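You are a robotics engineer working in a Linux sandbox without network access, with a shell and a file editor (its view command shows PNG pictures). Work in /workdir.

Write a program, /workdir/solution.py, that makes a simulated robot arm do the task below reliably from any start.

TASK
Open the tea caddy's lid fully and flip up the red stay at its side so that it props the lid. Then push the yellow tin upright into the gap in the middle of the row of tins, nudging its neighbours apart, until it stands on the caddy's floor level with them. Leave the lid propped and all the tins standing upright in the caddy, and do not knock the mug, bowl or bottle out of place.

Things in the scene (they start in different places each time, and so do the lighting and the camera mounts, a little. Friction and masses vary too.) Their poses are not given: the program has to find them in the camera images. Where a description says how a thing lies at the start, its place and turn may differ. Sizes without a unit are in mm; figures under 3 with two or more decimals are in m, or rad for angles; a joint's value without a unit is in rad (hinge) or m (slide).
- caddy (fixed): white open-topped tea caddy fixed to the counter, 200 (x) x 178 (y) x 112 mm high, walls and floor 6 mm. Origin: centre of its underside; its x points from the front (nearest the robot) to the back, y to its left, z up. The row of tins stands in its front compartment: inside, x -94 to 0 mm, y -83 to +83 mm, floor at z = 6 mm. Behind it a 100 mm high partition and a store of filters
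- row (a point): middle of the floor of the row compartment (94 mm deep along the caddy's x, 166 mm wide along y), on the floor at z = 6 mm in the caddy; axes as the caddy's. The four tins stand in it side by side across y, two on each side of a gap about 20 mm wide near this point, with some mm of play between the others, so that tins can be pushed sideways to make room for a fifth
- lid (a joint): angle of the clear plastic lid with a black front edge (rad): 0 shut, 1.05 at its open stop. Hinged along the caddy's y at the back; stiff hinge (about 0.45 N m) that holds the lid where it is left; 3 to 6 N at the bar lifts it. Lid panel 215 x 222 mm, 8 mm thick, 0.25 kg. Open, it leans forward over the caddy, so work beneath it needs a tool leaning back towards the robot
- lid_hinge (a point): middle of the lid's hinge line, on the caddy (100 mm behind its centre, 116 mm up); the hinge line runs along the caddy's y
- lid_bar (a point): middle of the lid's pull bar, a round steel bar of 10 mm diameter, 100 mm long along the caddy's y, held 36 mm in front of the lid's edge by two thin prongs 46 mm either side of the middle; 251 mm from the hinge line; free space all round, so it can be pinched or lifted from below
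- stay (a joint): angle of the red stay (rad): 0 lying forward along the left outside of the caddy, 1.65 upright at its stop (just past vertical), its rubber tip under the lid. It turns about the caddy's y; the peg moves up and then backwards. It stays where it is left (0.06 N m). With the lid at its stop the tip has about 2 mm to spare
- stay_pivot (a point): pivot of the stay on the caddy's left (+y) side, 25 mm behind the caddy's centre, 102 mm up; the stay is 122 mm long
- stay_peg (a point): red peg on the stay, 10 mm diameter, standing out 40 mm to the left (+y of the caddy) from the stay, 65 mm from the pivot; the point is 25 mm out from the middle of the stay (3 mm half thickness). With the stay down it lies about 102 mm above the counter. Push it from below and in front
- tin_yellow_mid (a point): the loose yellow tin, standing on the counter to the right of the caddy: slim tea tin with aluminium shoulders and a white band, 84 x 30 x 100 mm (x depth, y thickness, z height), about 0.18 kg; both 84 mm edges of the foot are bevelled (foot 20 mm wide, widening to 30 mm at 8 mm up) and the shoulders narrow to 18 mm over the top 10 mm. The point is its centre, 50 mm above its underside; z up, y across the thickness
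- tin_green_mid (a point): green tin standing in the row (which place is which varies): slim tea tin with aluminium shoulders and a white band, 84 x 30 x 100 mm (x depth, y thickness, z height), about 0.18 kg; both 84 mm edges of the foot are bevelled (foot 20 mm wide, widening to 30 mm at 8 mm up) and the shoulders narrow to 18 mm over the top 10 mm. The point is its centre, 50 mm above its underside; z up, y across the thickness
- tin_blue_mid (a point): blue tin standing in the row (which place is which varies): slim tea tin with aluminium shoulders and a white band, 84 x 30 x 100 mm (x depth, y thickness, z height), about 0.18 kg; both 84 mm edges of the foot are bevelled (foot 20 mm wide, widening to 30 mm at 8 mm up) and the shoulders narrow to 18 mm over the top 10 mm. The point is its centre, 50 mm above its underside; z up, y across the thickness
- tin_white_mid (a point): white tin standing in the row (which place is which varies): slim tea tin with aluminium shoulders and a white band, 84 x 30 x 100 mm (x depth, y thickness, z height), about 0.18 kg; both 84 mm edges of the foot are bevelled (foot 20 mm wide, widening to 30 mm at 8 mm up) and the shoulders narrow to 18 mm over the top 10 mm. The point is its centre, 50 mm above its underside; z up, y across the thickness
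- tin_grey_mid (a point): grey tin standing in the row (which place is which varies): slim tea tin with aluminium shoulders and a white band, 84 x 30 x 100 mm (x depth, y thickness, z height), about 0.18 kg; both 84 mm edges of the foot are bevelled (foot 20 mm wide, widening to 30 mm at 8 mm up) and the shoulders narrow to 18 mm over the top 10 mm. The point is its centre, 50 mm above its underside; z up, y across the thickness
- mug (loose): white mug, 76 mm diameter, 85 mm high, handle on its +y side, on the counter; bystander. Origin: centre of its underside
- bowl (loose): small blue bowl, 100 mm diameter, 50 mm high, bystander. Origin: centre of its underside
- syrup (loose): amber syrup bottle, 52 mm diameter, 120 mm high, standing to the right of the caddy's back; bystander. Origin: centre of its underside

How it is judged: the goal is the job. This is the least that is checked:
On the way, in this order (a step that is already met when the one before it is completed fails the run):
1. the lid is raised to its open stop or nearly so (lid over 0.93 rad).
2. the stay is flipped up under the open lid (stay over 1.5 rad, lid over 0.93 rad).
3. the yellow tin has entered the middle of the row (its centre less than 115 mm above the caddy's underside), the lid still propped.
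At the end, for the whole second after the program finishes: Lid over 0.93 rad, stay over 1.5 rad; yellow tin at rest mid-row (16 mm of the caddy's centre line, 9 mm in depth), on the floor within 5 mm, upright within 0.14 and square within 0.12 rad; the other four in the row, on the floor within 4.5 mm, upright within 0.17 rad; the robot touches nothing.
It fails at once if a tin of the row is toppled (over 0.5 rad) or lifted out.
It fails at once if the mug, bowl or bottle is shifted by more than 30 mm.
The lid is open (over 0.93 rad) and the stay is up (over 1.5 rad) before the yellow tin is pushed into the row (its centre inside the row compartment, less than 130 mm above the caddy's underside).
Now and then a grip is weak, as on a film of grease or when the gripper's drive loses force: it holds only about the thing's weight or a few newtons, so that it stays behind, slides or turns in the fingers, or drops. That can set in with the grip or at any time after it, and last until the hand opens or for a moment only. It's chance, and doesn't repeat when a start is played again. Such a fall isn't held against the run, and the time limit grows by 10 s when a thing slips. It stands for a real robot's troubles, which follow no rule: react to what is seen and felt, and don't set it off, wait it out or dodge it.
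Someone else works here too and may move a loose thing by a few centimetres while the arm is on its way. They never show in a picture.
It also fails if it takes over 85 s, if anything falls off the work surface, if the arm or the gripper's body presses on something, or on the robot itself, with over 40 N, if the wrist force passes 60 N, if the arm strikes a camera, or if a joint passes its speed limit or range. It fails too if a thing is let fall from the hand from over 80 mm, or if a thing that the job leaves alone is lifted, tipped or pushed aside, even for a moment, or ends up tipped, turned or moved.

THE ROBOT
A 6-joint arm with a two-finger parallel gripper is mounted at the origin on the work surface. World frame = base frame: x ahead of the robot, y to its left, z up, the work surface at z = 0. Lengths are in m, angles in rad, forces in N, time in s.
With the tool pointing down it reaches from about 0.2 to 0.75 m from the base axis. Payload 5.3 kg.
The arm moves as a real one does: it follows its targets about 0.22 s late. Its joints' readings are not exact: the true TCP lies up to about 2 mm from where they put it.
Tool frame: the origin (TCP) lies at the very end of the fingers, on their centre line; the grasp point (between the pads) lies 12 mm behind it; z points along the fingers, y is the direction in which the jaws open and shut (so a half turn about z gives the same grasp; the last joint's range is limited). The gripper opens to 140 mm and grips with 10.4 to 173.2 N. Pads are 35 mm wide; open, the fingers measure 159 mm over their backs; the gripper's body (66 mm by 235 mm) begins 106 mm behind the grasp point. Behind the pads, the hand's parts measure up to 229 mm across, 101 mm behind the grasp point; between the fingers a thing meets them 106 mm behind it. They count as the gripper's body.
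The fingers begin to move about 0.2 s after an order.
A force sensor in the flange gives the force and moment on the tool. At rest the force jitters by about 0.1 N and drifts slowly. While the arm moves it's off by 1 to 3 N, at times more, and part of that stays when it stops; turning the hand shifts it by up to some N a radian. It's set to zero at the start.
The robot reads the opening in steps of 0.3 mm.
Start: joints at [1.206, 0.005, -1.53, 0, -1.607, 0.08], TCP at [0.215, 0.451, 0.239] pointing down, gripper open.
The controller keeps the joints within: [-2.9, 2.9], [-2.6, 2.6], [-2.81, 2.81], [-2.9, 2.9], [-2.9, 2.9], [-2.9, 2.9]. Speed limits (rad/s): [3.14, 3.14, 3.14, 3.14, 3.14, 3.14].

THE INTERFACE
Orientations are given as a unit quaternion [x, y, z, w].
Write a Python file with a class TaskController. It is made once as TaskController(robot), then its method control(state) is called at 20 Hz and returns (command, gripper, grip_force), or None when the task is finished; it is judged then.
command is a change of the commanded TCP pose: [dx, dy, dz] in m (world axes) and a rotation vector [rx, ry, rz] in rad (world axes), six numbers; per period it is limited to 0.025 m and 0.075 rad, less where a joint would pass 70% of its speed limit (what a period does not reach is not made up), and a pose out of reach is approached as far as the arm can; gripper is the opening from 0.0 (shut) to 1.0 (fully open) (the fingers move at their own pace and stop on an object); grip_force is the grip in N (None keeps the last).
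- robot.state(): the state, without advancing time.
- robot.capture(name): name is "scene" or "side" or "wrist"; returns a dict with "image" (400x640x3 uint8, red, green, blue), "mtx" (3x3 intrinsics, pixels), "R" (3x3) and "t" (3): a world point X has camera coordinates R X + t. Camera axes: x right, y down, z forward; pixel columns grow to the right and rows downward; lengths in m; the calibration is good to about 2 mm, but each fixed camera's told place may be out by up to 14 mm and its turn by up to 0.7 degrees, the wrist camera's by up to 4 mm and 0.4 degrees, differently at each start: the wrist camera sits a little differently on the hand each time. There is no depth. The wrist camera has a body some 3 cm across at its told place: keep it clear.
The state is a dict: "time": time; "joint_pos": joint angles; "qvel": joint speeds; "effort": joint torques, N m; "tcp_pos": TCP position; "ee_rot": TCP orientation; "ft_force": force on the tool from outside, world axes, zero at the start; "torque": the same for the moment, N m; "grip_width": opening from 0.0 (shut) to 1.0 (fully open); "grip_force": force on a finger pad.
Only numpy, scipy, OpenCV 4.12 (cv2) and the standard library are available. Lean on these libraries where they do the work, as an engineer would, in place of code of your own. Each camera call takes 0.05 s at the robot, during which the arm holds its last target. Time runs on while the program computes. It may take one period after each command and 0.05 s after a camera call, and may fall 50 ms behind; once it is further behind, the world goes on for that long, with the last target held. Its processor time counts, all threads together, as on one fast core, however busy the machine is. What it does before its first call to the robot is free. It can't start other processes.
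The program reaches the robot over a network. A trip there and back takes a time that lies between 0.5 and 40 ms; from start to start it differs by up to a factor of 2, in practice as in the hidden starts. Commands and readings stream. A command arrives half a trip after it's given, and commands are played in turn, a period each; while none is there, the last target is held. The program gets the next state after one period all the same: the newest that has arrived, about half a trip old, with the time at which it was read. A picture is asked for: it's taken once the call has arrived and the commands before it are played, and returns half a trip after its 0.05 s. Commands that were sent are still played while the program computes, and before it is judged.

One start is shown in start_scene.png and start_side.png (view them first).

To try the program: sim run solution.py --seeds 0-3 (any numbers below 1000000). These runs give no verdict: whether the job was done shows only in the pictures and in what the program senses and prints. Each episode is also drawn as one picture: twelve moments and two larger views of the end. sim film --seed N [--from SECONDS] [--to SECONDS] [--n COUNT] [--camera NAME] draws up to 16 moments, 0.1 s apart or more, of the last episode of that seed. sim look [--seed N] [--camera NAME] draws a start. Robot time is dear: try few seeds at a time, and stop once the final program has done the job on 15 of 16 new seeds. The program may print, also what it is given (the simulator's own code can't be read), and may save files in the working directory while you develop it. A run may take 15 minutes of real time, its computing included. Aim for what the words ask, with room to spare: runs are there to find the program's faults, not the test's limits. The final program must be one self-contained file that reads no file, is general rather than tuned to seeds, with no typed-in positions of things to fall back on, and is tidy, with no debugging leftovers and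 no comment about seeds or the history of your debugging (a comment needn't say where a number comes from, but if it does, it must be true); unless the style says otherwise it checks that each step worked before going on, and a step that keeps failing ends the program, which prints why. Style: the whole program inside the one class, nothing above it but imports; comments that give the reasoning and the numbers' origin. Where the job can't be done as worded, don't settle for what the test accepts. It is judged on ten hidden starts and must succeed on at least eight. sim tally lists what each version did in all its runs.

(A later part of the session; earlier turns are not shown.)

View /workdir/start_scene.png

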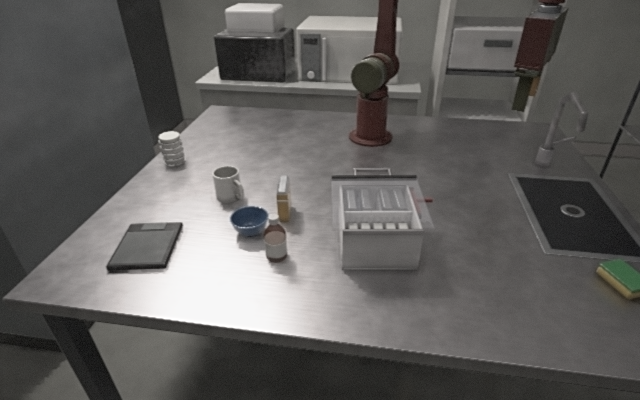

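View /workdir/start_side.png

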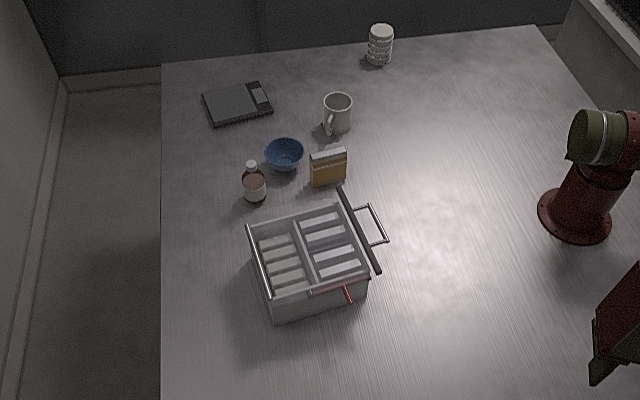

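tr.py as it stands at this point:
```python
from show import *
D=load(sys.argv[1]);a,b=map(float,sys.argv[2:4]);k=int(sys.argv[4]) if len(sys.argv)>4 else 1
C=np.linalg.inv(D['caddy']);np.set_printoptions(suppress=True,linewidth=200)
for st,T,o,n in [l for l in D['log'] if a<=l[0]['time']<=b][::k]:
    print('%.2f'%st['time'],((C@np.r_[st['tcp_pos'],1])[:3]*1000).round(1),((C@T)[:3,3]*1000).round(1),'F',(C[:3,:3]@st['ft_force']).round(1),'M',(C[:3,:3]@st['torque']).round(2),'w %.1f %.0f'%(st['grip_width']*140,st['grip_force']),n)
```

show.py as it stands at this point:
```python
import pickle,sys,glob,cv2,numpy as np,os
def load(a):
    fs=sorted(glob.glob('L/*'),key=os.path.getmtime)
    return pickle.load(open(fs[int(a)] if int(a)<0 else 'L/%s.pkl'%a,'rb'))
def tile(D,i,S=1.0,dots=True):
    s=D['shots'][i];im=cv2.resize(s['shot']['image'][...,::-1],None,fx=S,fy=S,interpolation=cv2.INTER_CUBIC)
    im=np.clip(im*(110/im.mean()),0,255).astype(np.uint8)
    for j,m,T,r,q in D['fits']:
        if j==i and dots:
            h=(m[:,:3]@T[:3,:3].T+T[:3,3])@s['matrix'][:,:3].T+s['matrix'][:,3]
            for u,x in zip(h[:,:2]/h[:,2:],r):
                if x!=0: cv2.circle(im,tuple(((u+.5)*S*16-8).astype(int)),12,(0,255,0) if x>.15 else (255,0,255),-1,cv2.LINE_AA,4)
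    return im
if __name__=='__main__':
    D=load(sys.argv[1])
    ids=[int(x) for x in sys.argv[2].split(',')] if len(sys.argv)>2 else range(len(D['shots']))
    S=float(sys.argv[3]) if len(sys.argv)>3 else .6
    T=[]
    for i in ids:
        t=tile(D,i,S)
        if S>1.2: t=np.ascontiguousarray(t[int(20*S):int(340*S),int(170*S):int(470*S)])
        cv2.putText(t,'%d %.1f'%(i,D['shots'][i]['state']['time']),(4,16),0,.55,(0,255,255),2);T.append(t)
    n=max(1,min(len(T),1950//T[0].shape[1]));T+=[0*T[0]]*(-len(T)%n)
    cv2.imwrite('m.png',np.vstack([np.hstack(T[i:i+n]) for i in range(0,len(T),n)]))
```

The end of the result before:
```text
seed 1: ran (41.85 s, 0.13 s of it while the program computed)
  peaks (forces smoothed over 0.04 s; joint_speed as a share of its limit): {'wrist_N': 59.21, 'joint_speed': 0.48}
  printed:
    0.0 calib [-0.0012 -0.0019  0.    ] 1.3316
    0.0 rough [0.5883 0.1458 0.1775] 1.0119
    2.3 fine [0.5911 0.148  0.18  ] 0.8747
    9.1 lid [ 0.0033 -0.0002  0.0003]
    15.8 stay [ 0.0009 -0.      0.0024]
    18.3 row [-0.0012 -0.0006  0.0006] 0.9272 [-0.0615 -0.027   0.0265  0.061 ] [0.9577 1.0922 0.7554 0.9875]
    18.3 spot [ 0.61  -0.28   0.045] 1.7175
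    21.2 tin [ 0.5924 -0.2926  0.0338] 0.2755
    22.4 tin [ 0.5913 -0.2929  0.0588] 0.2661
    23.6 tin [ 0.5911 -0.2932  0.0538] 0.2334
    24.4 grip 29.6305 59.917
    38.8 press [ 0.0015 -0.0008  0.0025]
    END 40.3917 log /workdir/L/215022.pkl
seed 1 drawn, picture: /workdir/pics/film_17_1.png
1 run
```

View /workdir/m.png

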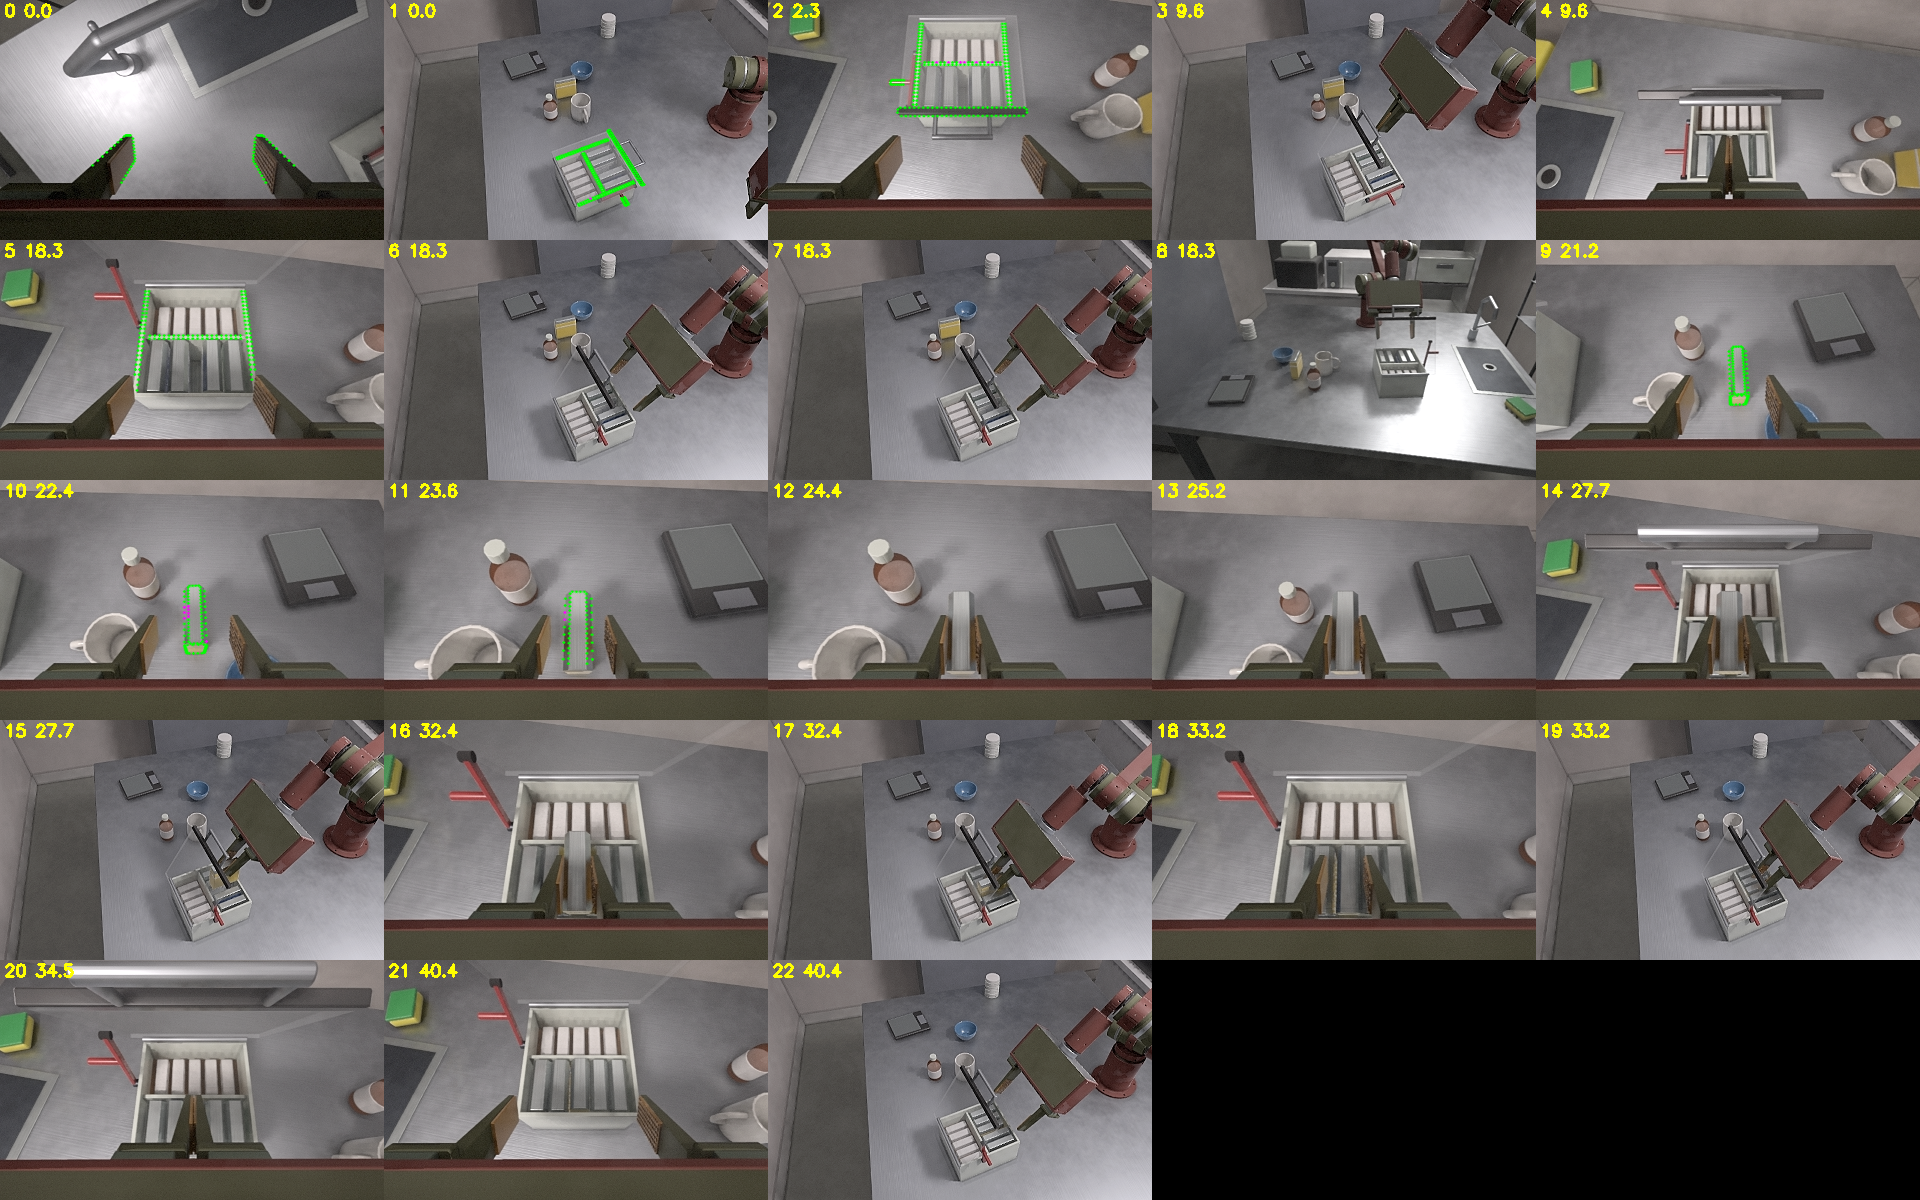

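```bash
cd /workdir; python3 tr.py -1 4.3 7.8 5; echo; python3 tr.py -1 8.4 9.6; echo; python3 tr.py -1 12.3 15 6; python3 tr.py -1 15.3 16.3; echo;  python3 tr.py -1 23.6 33.4 3; echo; python3 tr.py -1 38.2 39.3; python3 show.py -1 5,9,10,11,14,16,18,21 1.6
```

View /workdir/m.png

```text
4.32 [-164.5    0.7   88.6] [-162.7    0.7   94.1] F [-5.3  0.8 -1.7] M [ 0.    1.34 -0.  ] w 0.6 0 _open_lid/_follow
4.57 [-162.2    0.1   91.9] [-157.1    0.7  111.5] F [-4.2  0.4 -2.1] M [ 0.    1.32 -0.02] w 0.6 0 _open_lid/_follow
4.82 [-159.3    0.5  107.2] [-154.1    0.7  133.7] F [-13.4   1.3  -4.5] M [0.18 3.47 0.12] w 0.6 4 _open_lid/_follow
5.07 [-157.1    0.4  126.9] [-147.3    0.7  161.7] F [-25.7   2.2  -2.5] M [0.41 5.46 0.3 ] w 0.6 8 _open_lid/_follow
5.32 [-152.1    0.4  152.8] [-135.5    0.7  192.6] F [-39.6   3.    3.7] M [0.52 7.49 0.38] w 0.6 13 _open_lid/_follow
5.57 [-138.9    0.5  185.7] [-119.     0.7  223.1] F [-18.4   0.3   2.5] M [-0.04  3.85 -0.05] w 0.6 5 _open_lid/_follow
5.82 [-121.5    0.5  218.2] [-99.1   0.7 250.2] F [-13.9   0.1  -1. ] M [-0.07  2.73 -0.08] w 0.6 3 _open_lid/_follow
6.07 [-102.     0.6  246.1] [-78.5   0.7 271.9] F [-10.2  -0.7   0.2] M [-0.07  2.3  -0.09] w 0.6 2 _open_lid/_follow
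6.32 [-81.5   0.5 268.8] [-60.3   0.7 287.3] F [-10.2   0.3  -1.3] M [-0.08  2.09 -0.09] w 0.6 2 _open_lid/_follow
6.57 [-63.2   0.6 285.2] [-47.4   0.7 296.7] F [-8.5 -0.2 -1.3] M [-0.24  1.96 -0.2 ] w 0.6 1 _open_lid/_follow
6.82 [-49.6   0.7 295.3] [-41.7   0.7 300.4] F [-7.9 -0.5 -2.2] M [-0.27  1.88 -0.23] w 0.6 1 _open_lid/_follow
7.07 [-42.9   0.8 299.8] [-41.5   0.7 300.5] F [-7.7 -1.8 -1.4] M [-0.3   1.87 -0.28] w 0.6 1 _open_lid/_settle/_wait
7.32 [-41.6   0.8 300.8] [-40.5   0.7 301.1] F [-8.6 -1.9 -1.3] M [-0.36  1.89 -0.3 ] w 0.6 1 _open_lid/_creep
7.57 [-40.4   0.9 301.6] [-37.8   0.6 302.8] F [-8.9 -1.5 -1.6] M [-0.37  1.91 -0.32] w 0.6 1 _open_lid/_creep

8.42 [-31.5   0.9 306.9] [-28.6   0.6 308.2] F [-8.3 -1.  -1.1] M [-0.28  1.86 -0.23] w 0.6 1 _open_lid/_creep
8.47 [-31.    0.9 307.2] [-28.    0.6 308.5] F [-8.4 -1.  -1.4] M [-0.25  1.85 -0.24] w 0.6 1 _open_lid/_creep
8.52 [-30.4   0.9 307.5] [-27.5   0.6 308.8] F [-8.8 -0.9 -1. ] M [-0.26  1.85 -0.23] w 0.6 1 _open_lid/_creep
8.57 [-29.9   0.9 307.9] [-26.9   0.6 309.1] F [-8.6 -0.9 -1.3] M [-0.26  1.85 -0.22] w 0.6 1 _open_lid/_creep
8.62 [-29.3   0.9 308.1] [-26.4   0.6 309.4] F [-8.5 -0.5 -1.5] M [-0.24  1.86 -0.21] w 0.6 1 _open_lid/_creep
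8.67 [-28.8   0.9 308.5] [-25.8   0.6 309.7] F [-8.7 -0.6 -1.3] M [-0.24  1.84 -0.21] w 0.6 1 _open_lid/_creep
8.72 [-28.2   0.9 308.8] [-25.3   0.6 309.9] F [-8.7 -0.8 -1.4] M [-0.23  1.85 -0.2 ] w 0.6 1 _open_lid/_creep
8.77 [-27.7   0.9 309. ] [-24.7   0.6 310.2] F [-8.1 -0.7 -1.2] M [-0.23  1.84 -0.21] w 0.6 1 _open_lid/_creep
8.82 [-27.1   0.9 309.4] [-24.2   0.6 310.5] F [-8.6 -0.9 -0.9] M [-0.23  1.84 -0.2 ] w 0.6 1 _open_lid/_creep
8.87 [-26.6   0.9 309.6] [-23.6   0.6 310.8] F [-8.8 -0.6 -0.8] M [-0.21  1.85 -0.18] w 0.6 1 _open_lid/_creep
8.92 [-26.2   0.9 309.8] [-23.    0.6 311.1] F [-11.8  -0.3  -1. ] M [-0.18  2.43 -0.17] w 0.6 2 _open_lid/_creep
8.97 [-26.    0.8 309.8] [-22.5   0.6 311.4] F [-14.6  -0.4  -0.1] M [-0.15  2.88 -0.15] w 0.6 3 _open_lid/_creep
9.02 [-25.9   0.8 309.7] [-21.9   0.6 311.7] F [-17.7  -0.4   0.3] M [-0.15  3.39 -0.13] w 0.6 4 _open_lid/_creep
9.07 [-25.8   0.8 309.8] [-25.8   0.8 309.8] F [-20.7  -0.1   1.1] M [-0.11  3.9  -0.11] w 0.6 5 _open_lid/_creep
9.12 [-25.6   0.8 309.8] [-27.1   0.8 308.9] F [-24.   -0.4   2.1] M [-0.11  4.43 -0.09] w 0.6 7 _open_lid/_go/_follow
9.17 [-25.6   0.8 309.8] [-30.9   0.8 306.3] F [-25.8  -0.7   2.9] M [-0.11  4.69 -0.09] w 0.6 7 _open_lid/_go/_follow
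9.22 [-25.7   0.8 309.7] [-36.8   0.8 302.3] F [-23.7  -0.4   3.2] M [-0.1   4.3  -0.09] w 0.6 6 _open_lid/_go/_follow
9.27 [-25.7   0.8 309.8] [-44.    0.7 297.4] F [-23.4  -0.1   3. ] M [-0.08  4.24 -0.08] w 0.6 6 _open_lid/_go/_follow
9.32 [-25.8   0.8 309.8] [-51.6   0.7 292.3] F [-19.4   0.6   2.5] M [ 0.01  3.74 -0.  ] w 0.6 6 _open_lid/_go/_follow
9.37 [-27.3   0.4 309. ] [-58.8   0.7 287.4] F [-3.9 -1.   0.2] M [-0.08  1.09 -0.05] w 0.6 0 _open_lid/_go/_follow
9.42 [-31.    0.2 306.3] [-64.7   0.7 283.4] F [-3.6  0.3 -0.7] M [-0.05  1.09 -0.05] w 0.6 0 _open_lid/_go/_follow
9.47 [-36.6   0.5 302.1] [-68.5   0.7 280.8] F [-4.6  0.4 -1.8] M [-0.02  1.28 -0.04] w 0.6 0 _open_lid/_go/_follow
9.52 [-42.5   1.  297.8] [-69.8   0.7 279.9] F [-5.1  1.1 -1.4] M [0.03 1.31 0.02] w 0.6 0 _open_lid/_go/_follow
9.57 [-48.3   1.  294. ] [-70.3   1.8 279.1] F [-4.9  0.6 -1.2] M [-0.01  1.36 -0.01] w 0.6 0 _raise_stay/_go/_follow

12.32 [-55.2 122.4  71.4] [-51.9 122.7  77.5] F [-5.2 -0.1 -1.4] M [ 0.01  1.33 -0.02] w 0.6 0 _raise_stay/_follow
12.62 [-52.9 121.5  74.3] [-43.9 122.7  95.4] F [-5.3  0.5 -2. ] M [-0.01  1.44 -0.02] w 0.6 0 _raise_stay/_follow
12.92 [-44.6 121.9  93.8] [-31.8 122.6 115.2] F [-65.2   5.8   9.3] M [ 1.13 11.51  1.24] w 0.6 21 _raise_stay/_follow
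13.22 [-27.7 122.4 118.8] [-12.4 122.6 130.7] F [-6.  -1.6 -1.9] M [-0.27  1.88 -0.28] w 0.6 1 _raise_stay/_follow
13.52 [-10.2 124.2 134.9] [  5.9 122.6 137.7] F [-5.6 -0.  -5. ] M [-0.05  2.1  -0.09] w 0.6 1 _raise_stay/_follow
13.82 [  7.1 124.5 143.3] [ 14.6 122.6 139.1] F [-5.5 -0.2 -4.5] M [0.01 2.09 0.  ] w 0.6 1 _raise_stay/_follow
14.12 [ 14.3 123.2 141. ] [ 14.8 122.6 139.2] F [-5.6  0.4 -2.6] M [-0.    1.77 -0.01] w 0.6 0 _raise_stay/_settle/_wait
14.42 [ 15.  122.8 139.8] [ 16.2 122.6 139.3] F [-5.8  0.5 -2.6] M [ 0.01  1.72 -0.02] w 0.6 0 _raise_stay/_creep
14.72 [ 16.7 122.8 139.7] [ 20.3 122.6 139.5] F [-6.5  0.5 -2.3] M [ 0.01  1.91 -0.02] w 0.6 0 _raise_stay/_creep
15.32 [ 24.9 122.8 140. ] [ 28.6 122.6 139.3] F [-6.4  0.5 -3.5] M [-0.01  1.93 -0.04] w 0.6 0 _raise_stay/_creep
15.37 [ 25.6 122.8 140. ] [ 29.3 122.6 139.3] F [-6.3 -0.3 -2.5] M [ 0.    1.92 -0.03] w 0.6 0 _raise_stay/_creep
15.42 [ 26.3 122.8 140. ] [ 30.  122.6 139.2] F [-6.3 -0.1 -2.4] M [-0.01  1.91 -0.04] w 0.6 0 _raise_stay/_creep
15.47 [ 27.  122.8 140. ] [ 30.7 122.6 139.1] F [-6.5 -0.3 -2.7] M [-0.    1.94 -0.04] w 0.6 0 _raise_stay/_creep
15.52 [ 27.6 122.8 139.9] [ 31.4 122.6 139.1] F [-6.5  0.1 -2.7] M [-0.    1.93 -0.04] w 0.6 0 _raise_stay/_creep
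15.57 [ 28.4 122.8 139.9] [ 32.1 122.6 139. ] F [-6.7  0.2 -3.2] M [-0.01  1.92 -0.04] w 0.6 0 _raise_stay/_creep
15.62 [ 29.  122.8 139.7] [ 32.8 122.6 138.9] F [-9.3  0.1 -3. ] M [ 0.01  2.32 -0.03] w 0.6 1 _raise_stay/_creep
15.67 [ 29.5 122.7 139.4] [ 33.5 122.6 138.8] F [-10.6   0.4  -3.4] M [0.04 2.55 0.01] w 0.6 2 _raise_stay/_creep
15.72 [ 30.  122.7 139.1] [ 34.1 122.6 138.7] F [-12.1   0.6  -3.4] M [0.03 2.82 0.03] w 0.6 2 _raise_stay/_creep
15.77 [ 30.5 122.6 138.7] [ 30.5 122.6 138.7] F [-13.7   1.2  -3.7] M [0.04 3.11 0.05] w 0.6 3 _raise_stay/_creep
15.82 [ 31.1 122.6 138.4] [ 28.8 122.6 138.8] F [-15.2   0.9  -4. ] M [0.04 3.33 0.05] w 0.6 3 _raise_stay/_go/_follow
15.87 [ 31.5 122.6 138.1] [ 24.  122.6 139.2] F [-16.    0.5  -3.9] M [0.05 3.45 0.04] w 0.6 4 _raise_stay/_go/_follow
15.92 [ 31.6 122.5 138. ] [ 17.1 122.6 139.8] F [-15.1   1.   -2.9] M [0.05 3.18 0.05] w 0.6 3 _raise_stay/_go/_follow
15.97 [ 31.4 122.5 137.8] [  9.4 122.6 140.4] F [-10.4   1.4  -2.6] M [0.13 2.43 0.13] w 0.6 2 _raise_stay/_go/_follow
16.02 [ 30.8 122.4 137.3] [  2.4 122.6 140.9] F [-4.8 -0.8 -3.1] M [-0.08  1.75 -0.12] w 0.6 0 _raise_stay/_go/_follow
16.07 [ 28.8 123.2 137.4] [ -2.4 122.6 141.3] F [-4.4  1.1 -3.2] M [0.09 1.67 0.09] w 0.6 0 _raise_stay/_go/_follow
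16.12 [ 24.8 122.9 137.7] [ -4.1 122.6 141.5] F [-4.5 -0.1 -3.4] M [ 0.01  1.7  -0.01] w 0.6 0 _raise_stay/_go/_follow
16.17 [ 19.5 122.3 137.9] [ -5.4 122.6 142.1] F [-5.   1.3 -2.4] M [-0.04  1.77 -0.04] w 0.6 0 _raise_stay/_go/_follow
16.22 [ 14.  122.  138.5] [ -9.3 122.6 143.9] F [-6.4  0.1 -2.7] M [-0.01  1.82 -0.04] w 0.6 0 _raise_stay/_go/_follow
16.27 [  9.  122.  139.3] [-15.5 122.6 146.8] F [-6.   1.5 -3.2] M [-0.01  1.84 -0.02] w 0.6 0 _raise_stay/_go/_follow

23.68 [ -69.8 -434.    72.9] [ -69.9 -434.1   72. ] F [-5.8  0.9 -1.8] M [ 0.18  1.52 -0.01] w 63.1 0 _pick_tin/_wait
23.82 [ -69.7 -433.9   72.7] [ -69.9 -434.1   72. ] F [-5.1  0.6 -2. ] M [ 0.19  1.51 -0.02] w 63.1 0 _pick_tin/_wait
23.98 [ -69.7 -433.9   72.6] [ -69.9 -434.1   72. ] F [-5.3  0.7 -2.1] M [ 0.18  1.52 -0.02] w 37.6 0 _pick_tin/_wait
24.12 [ -69.7 -433.9   72.5] [ -69.9 -434.1   72. ] F [-5.6  0.3 -2.5] M [ 0.16  1.59 -0.06] w 29.6 60 _pick_tin/_wait
24.27 [ -69.7 -434.    72.6] [ -69.9 -434.1   72. ] F [-5.6  0.5 -2.5] M [ 0.14  1.59 -0.06] w 29.6 60 _pick_tin/_wait
24.43 [ -69.7 -433.9   72.5] [ -69.9 -434.1   73.6] F [-5.5  0.4 -2.8] M [ 0.14  1.6  -0.07] w 29.6 60 _pick_tin/_go/_follow
24.66 [ -69.7 -434.    72.5] [ -69.9 -434.1   96.5] F [-5.6  0.4 -3. ] M [ 0.15  1.6  -0.07] w 29.6 60 _pick_tin/_go/_follow
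24.81 [ -68.6 -434.7   77.5] [ -69.9 -434.1  137. ] F [-4.7  0.6 -6.6] M [ 0.23  1.97 -0.05] w 29.6 60 _pick_tin/_go/_follow
24.96 [ -68.5 -434.3  101.9] [ -69.9 -434.1  177.5] F [-5.4  0.5 -6.8] M [ 0.23  1.95 -0.03] w 29.6 60 _pick_tin/_go/_follow
25.11 [ -67.2 -435.   139.1] [ -69.9 -434.1  200.4] F [-4.9  0.6 -2.7] M [ 0.21  1.79 -0.01] w 29.6 60 _pick_tin/_go/_follow
25.33 [ -67.3 -435.3  185. ] [ -69.6 -430.6  202. ] F [-5.7  0.9 -2.5] M [ 0.2   1.67 -0.03] w 29.6 60 _insert_tin/_go/_follow
25.48 [ -68.6 -433.6  196.3] [ -68.4 -412.6  201.9] F [-5.7 -0.  -3.7] M [ 0.15  1.78 -0.09] w 29.6 60 _insert_tin/_go/_follow
25.63 [ -66.9 -427.2  204.6] [ -66.1 -380.5  201.8] F [-5.4 -2.4 -2.2] M [-0.01  1.62 -0.21] w 29.6 60 _insert_tin/_go/_follow
25.78 [ -67.  -403.6  203.8] [ -62.9 -336.7  201.6] F [-6.6  0.2 -5.1] M [ 0.15  1.92 -0.08] w 29.6 60 _insert_tin/_go/_follow
25.93 [ -64.7 -370.4  203.4] [ -59.2 -284.2  201.3] F [-4.7 -0.7 -3.4] M [ 0.06  1.83 -0.13] w 29.6 60 _insert_tin/_go/_follow
26.08 [ -61.2 -326.4  203.4] [ -55.1 -226.9  201. ] F [-3.8 -0.3 -3.6] M [ 0.07  1.82 -0.1 ] w 29.6 60 _insert_tin/_go/_follow
26.23 [ -57.6 -274.6  202.8] [ -51.  -168.9  200.8] F [-4.7 -0.9 -4.6] M [ 0.1   1.81 -0.07] w 29.6 60 _insert_tin/_go/_follow
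26.38 [ -54.2 -218.8  201.7] [ -47.1 -114.4  200.5] F [-6.   0.5 -4.3] M [ 0.11  1.81 -0.02] w 29.6 60 _insert_tin/_go/_follow
26.53 [ -51.  -163.5  200.6] [-43.8 -67.3 200.3] F [-6.6 -0.3 -4.7] M [ 0.12  1.82 -0.01] w 29.6 60 _insert_tin/_go/_follow
26.68 [ -47.9 -112.3  200. ] [-41.2 -31.  200.1] F [-5.4  1.2 -3.6] M [0.11 1.81 0.03] w 29.6 60 _insert_tin/_go/_follow
26.83 [-44.8 -68.1 200.1] [-39.6  -8.1 200. ] F [-6.3  1.8 -3.4] M [0.13 1.81 0.05] w 29.6 60 _insert_tin/_go/_follow
26.98 [-42.4 -34.1 201.9] [-39.   -0.2 200. ] F [-5.3  2.1 -3.8] M [0.14 1.85 0.07] w 29.6 60 _insert_tin/_go/_follow
27.13 [-40.5 -12.8 205.5] [-39.   -0.2 200. ] F [-5.3  0.7 -3.7] M [0.14 1.82 0.07] w 29.6 60 _insert_tin/_settle/_wait
27.28 [-39.6  -3.8 205.4] [-39.   -0.2 200. ] F [-5.6  0.8 -4.1] M [0.06 1.81 0.03] w 29.6 60 _insert_tin/_settle
27.43 [-39.2  -1.2 203. ] [-39.   -0.2 200. ] F [-5.4  0.7 -4.2] M [ 0.02  1.84 -0.01] w 29.6 60 _insert_tin/_settle
27.58 [-39.1  -0.5 201.3] [-39.   -0.2 200. ] F [-5.6  0.4 -3.9] M [ 0.02  1.85 -0.02] w 29.6 60 _insert_tin/_settle
27.88 [-38.9  -0.2 200.4] [-39.   -0.2 198. ] F [-5.   0.4 -3.6] M [ 0.    1.84 -0.01] w 29.6 60 _insert_tin/_creep
28.03 [-38.8  -0.1 199.9] [-39.   -0.2 195.1] F [-4.9  0.3 -3.3] M [ 0.    1.82 -0.02] w 29.6 60 _insert_tin/_creep
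28.18 [-38.8  -0.1 197.8] [-39.   -0.2 192.2] F [-5.   0.4 -3.8] M [-0.01  1.85 -0.02] w 29.6 60 _insert_tin/_creep
28.33 [-38.8  -0.  195.2] [-39.   -0.2 189.3] F [-4.6 -0.4 -4. ] M [ 0.    1.85 -0.02] w 29.6 60 _insert_tin/_creep
28.48 [-38.8   0.  192.3] [-39.   -0.2 186.4] F [-5.1 -0.2 -3.4] M [ 0.    1.84 -0.02] w 29.6 60 _insert_tin/_creep
28.63 [-38.8   0.  189.5] [-39.   -0.2 183.4] F [-5.4  0.  -4.1] M [-0.    1.83 -0.04] w 29.6 60 _insert_tin/_creep
28.78 [-38.8   0.1 186.6] [-39.   -0.2 180.5] F [-4.5  0.1 -3.6] M [-0.    1.83 -0.03] w 29.6 60 _insert_tin/_creep
28.93 [-38.8   0.2 183.7] [-39.   -0.2 177.6] F [-5.   0.6 -4.1] M [ 0.    1.85 -0.01] w 29.6 60 _insert_tin/_creep
29.08 [-38.8   0.2 180.7] [-39.   -0.2 174.6] F [-4.6  0.4 -3.7] M [-0.02  1.84 -0.02] w 29.6 60 _insert_tin/_creep
29.23 [-38.8   0.3 177.8] [-39.   -0.2 171.7] F [-5.1  0.4 -4.1] M [ 0.01  1.85 -0.02] w 29.6 60 _insert_tin/_creep
29.38 [-38.8   0.3 174.9] [-39.   -0.2 168.8] F [-5.5  0.4 -3.4] M [-0.01  1.83 -0.02] w 29.6 60 _insert_tin/_creep
29.53 [-38.8   0.4 172. ] [-39.   -0.2 165.9] F [-4.7  0.2 -3.5] M [-0.    1.84 -0.02] w 29.6 60 _insert_tin/_creep
29.68 [-38.8   0.5 169. ] [-39.   -0.2 163. ] F [-4.7  0.4 -3.9] M [-0.01  1.83 -0.  ] w 29.6 60 _insert_tin/_creep
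29.83 [-38.8   0.5 166.2] [-39.   -0.2 160. ] F [-5.4 -0.1 -3.6] M [-0.07  1.77 -0.07] w 29.6 60 _insert_tin/_creep
29.98 [-38.8   0.6 163.3] [-39.   -0.2 157.1] F [-5.1  0.3 -3.4] M [-0.01  1.75 -0.03] w 29.6 60 _insert_tin/_creep
30.13 [-38.8   0.6 160.3] [-39.   -0.2 154.2] F [-5.3  0.1 -3.7] M [-0.11  1.79 -0.09] w 29.6 60 _insert_tin/_creep
30.28 [-38.9   0.7 157.2] [-39.   -0.2 151.2] F [-5.2  0.3 -3.7] M [-0.09  1.79 -0.09] w 29.6 60 _insert_tin/_creep
30.43 [-38.8   0.7 154.4] [-39.   -0.2 148.3] F [-4.2  0.2 -3.6] M [-0.08  1.8  -0.07] w 29.6 60 _insert_tin/_creep
30.58 [-38.8   0.2 151.5] [-39.   -0.2 145.4] F [-4.6  0.2 -3.4] M [-0.07  1.8  -0.08] w 29.6 60 _insert_tin/_creep
30.73 [-38.8  -0.1 148.5] [-39.   -0.2 142.5] F [-5.2  0.7 -3.7] M [-0.08  1.82 -0.09] w 29.6 60 _insert_tin/_creep
30.88 [-38.8  -0.1 145.6] [-39.   -0.2 139.6] F [-5.1 -0.2 -3. ] M [-0.11  1.8  -0.1 ] w 29.6 60 _insert_tin/_creep
31.03 [-38.8  -0.1 142.8] [-39.   -0.2 136.6] F [-5.3 -0.5 -3.7] M [-0.1   1.77 -0.12] w 29.6 60 _insert_tin/_creep
31.18 [-38.8  -0.1 139.8] [-39.   -0.2 133.7] F [-5.3  0.2 -3.4] M [-0.1   1.77 -0.11] w 29.6 60 _insert_tin/_creep
31.33 [-38.8  -0.1 136.9] [-39.   -0.2 130.8] F [-5.6 -0.4 -3.8] M [-0.12  1.77 -0.12] w 29.6 60 _insert_tin/_creep
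31.48 [-38.8  -0.1 133.9] [-39.   -0.2 127.8] F [-5.3 -0.2 -3.2] M [-0.12  1.77 -0.13] w 29.6 60 _insert_tin/_creep
31.63 [-38.8  -0.1 131. ] [-39.   -0.2 124.9] F [-5.3  0.  -3.2] M [-0.14  1.76 -0.13] w 29.6 60 _insert_tin/_creep
31.78 [-38.8  -0.1 128.1] [-39.   -0.2 122. ] F [-5.5  0.  -3.5] M [-0.14  1.78 -0.13] w 29.6 60 _insert_tin/_creep
31.93 [-38.8  -0.1 125.2] [-39.   -0.2 122. ] F [-5.2  0.5 -3.6] M [-0.07  1.76 -0.07] w 29.6 60 _insert_tin/_creep
32.08 [-38.8   0.  123.4] [-39.   -0.2 122. ] F [-5.3  0.3 -3.6] M [-0.04  1.77 -0.07] w 29.6 60 _insert_tin/_creep
32.23 [-38.8  -0.  122.8] [-39.   -0.2 122. ] F [-5.6  0.1 -2.9] M [-0.03  1.75 -0.06] w 29.6 60 _insert_tin/_settle/_wait
32.38 [-38.7  -0.  122.7] [-39.   -0.2 122. ] F [-5.5  0.3 -3.2] M [-0.01  1.74 -0.06] w 29.6 60 _insert_tin/_wait
32.67 [-38.8  -0.  122.6] [-39.   -0.2 122. ] F [-5.6  0.5 -3.1] M [-0.01  1.72 -0.05] w 29.6 60 _insert_tin/_wait
32.83 [-38.8  -0.  122.5] [-39.   -0.2 122. ] F [-5.6  0.6 -2.2] M [ 0.    1.58 -0.02] w 38.4 0 _insert_tin/_wait
32.98 [-38.7  -0.  122.6] [-39.   -0.2 122. ] F [-5.5  0.4 -1.5] M [ 0.01  1.51 -0.03] w 42.0 0 _insert_tin/_wait
33.12 [-38.8  -0.  122.6] [-39.   -0.2 122. ] F [-5.8  0.4 -1.8] M [-0.    1.52 -0.02] w 42.0 0 _insert_tin/_wait

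38.24 [-33.4  -0.1 119.8] [-33.6  -0.2 115. ] F [-4.6  0.2 -2.2] M [ 0.01  1.52 -0.01] w 0.6 0 _press_home/_creep
38.29 [-33.4  -0.1 119. ] [-33.6  -0.2 114.3] F [-4.2 -0.3 -2. ] M [ 0.01  1.52 -0.03] w 0.6 0 _press_home/_creep
38.34 [-33.4  -0.1 118.3] [-33.6  -0.2 113.5] F [-4.8 -0.4 -2. ] M [ 0.01  1.53 -0.03] w 0.6 0 _press_home/_creep
38.39 [-33.4  -0.1 117.6] [-33.6  -0.2 112.8] F [-4.7 -0.7 -1.7] M [ 0.    1.52 -0.03] w 0.6 0 _press_home/_creep
38.44 [-33.4  -0.1 116.9] [-33.6  -0.2 112. ] F [-5.5 -0.  -1.2] M [-0.01  1.38 -0.05] w 0.6 1 _press_home/_creep
38.49 [-33.1   0.  116.6] [-33.6  -0.2 111.3] F [-7.8 -0.1  3.9] M [-0.03  1.22 -0.05] w 0.6 3 _press_home/_creep
38.54 [-32.7   0.1 116.5] [-33.6  -0.2 111.3] F [-8.4 -0.   6.2] M [-0.05  1.01 -0.05] w 0.6 4 _press_home/_creep
38.59 [-32.2   0.3 116.5] [-33.6  -0.2 111.3] F [-8.7 -0.1  7.4] M [-0.09  0.75 -0.08] w 0.6 5 _press_home/_creep
38.64 [-31.8   0.3 116.4] [-33.6  -0.2 111.3] F [-10.8   0.1  11.6] M [-0.06  0.61 -0.05] w 0.6 7 _press_home/_creep
38.69 [-31.5   0.4 116.3] [-33.6  -0.2 111.3] F [-10.6   0.   12.2] M [-0.1   0.47 -0.07] w 0.6 7 _press_home/_creep
38.74 [-31.2   0.5 116.4] [-33.6  -0.2 111.3] F [-11.8  -0.   14. ] M [-0.08  0.42 -0.07] w 0.6 8 _press_home/_creep
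38.79 [-31.    0.5 116.3] [-33.6  -0.2 111.3] F [-10.1  -0.8  12.7] M [-0.2   0.24 -0.16] w 0.6 7 _press_home/_creep
38.84 [-30.8   0.6 116.3] [-35.   -0.2 112.3] F [-11.2  -0.2  13.8] M [-0.13  0.3  -0.1 ] w 0.6 8 _press_home/_go/_follow
38.89 [-30.8   0.6 116.3] [-38.9  -0.2 115.1] F [-11.5  -0.2  14.2] M [-0.11  0.3  -0.09] w 0.6 8 _press_home/_go/_follow
38.94 [-30.7   0.6 116.3] [-45.1  -0.2 119.7] F [-11.9   0.2  15.2] M [-0.1   0.24 -0.09] w 0.6 8 _press_home/_go/_follow
38.99 [-30.8   0.6 116.2] [-53.   -0.2 125.5] F [-12.3  -0.3  17.9] M [-0.12 -0.05 -0.11] w 0.6 10 _press_home/_go/_follow
39.04 [-31.1   0.5 116.3] [-62.1  -0.1 132.2] F [-6.   0.2  9.9] M [-0.17 -0.02 -0.13] w 0.6 6 _press_home/_go/_follow
39.09 [-32.5   0.  117. ] [-71.5  -0.1 139.1] F [-1.3  2.1  1. ] M [0.08 0.76 0.07] w 0.6 1 _press_home/_go/_follow
39.14 [-37.   -1.7 117.4] [-80.6  -0.1 145.8] F [-4.9  0.2 -4. ] M [-0.04  1.61 -0.04] w 0.6 0 _press_home/_go/_follow
39.19 [-42.6  -3.  119.7] [-88.5  -0.  151.6] F [-3.6  0.2 -3.6] M [-0.04  1.58 -0.06] w 0.6 0 _press_home/_go/_follow
39.24 [-48.8  -3.5 124.1] [-94.7  -0.  156.1] F [-5.1  1.2 -3.1] M [-0.01  1.54 -0.04] w 0.6 0 _press_home/_go/_follow
39.29 [-55.7  -3.6 129.4] [-98.7  -0.  159. ] F [-5.3  0.8 -2.5] M [ 0.03  1.52 -0.03] w 0.6 0 _press_home/_go/_follow
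```

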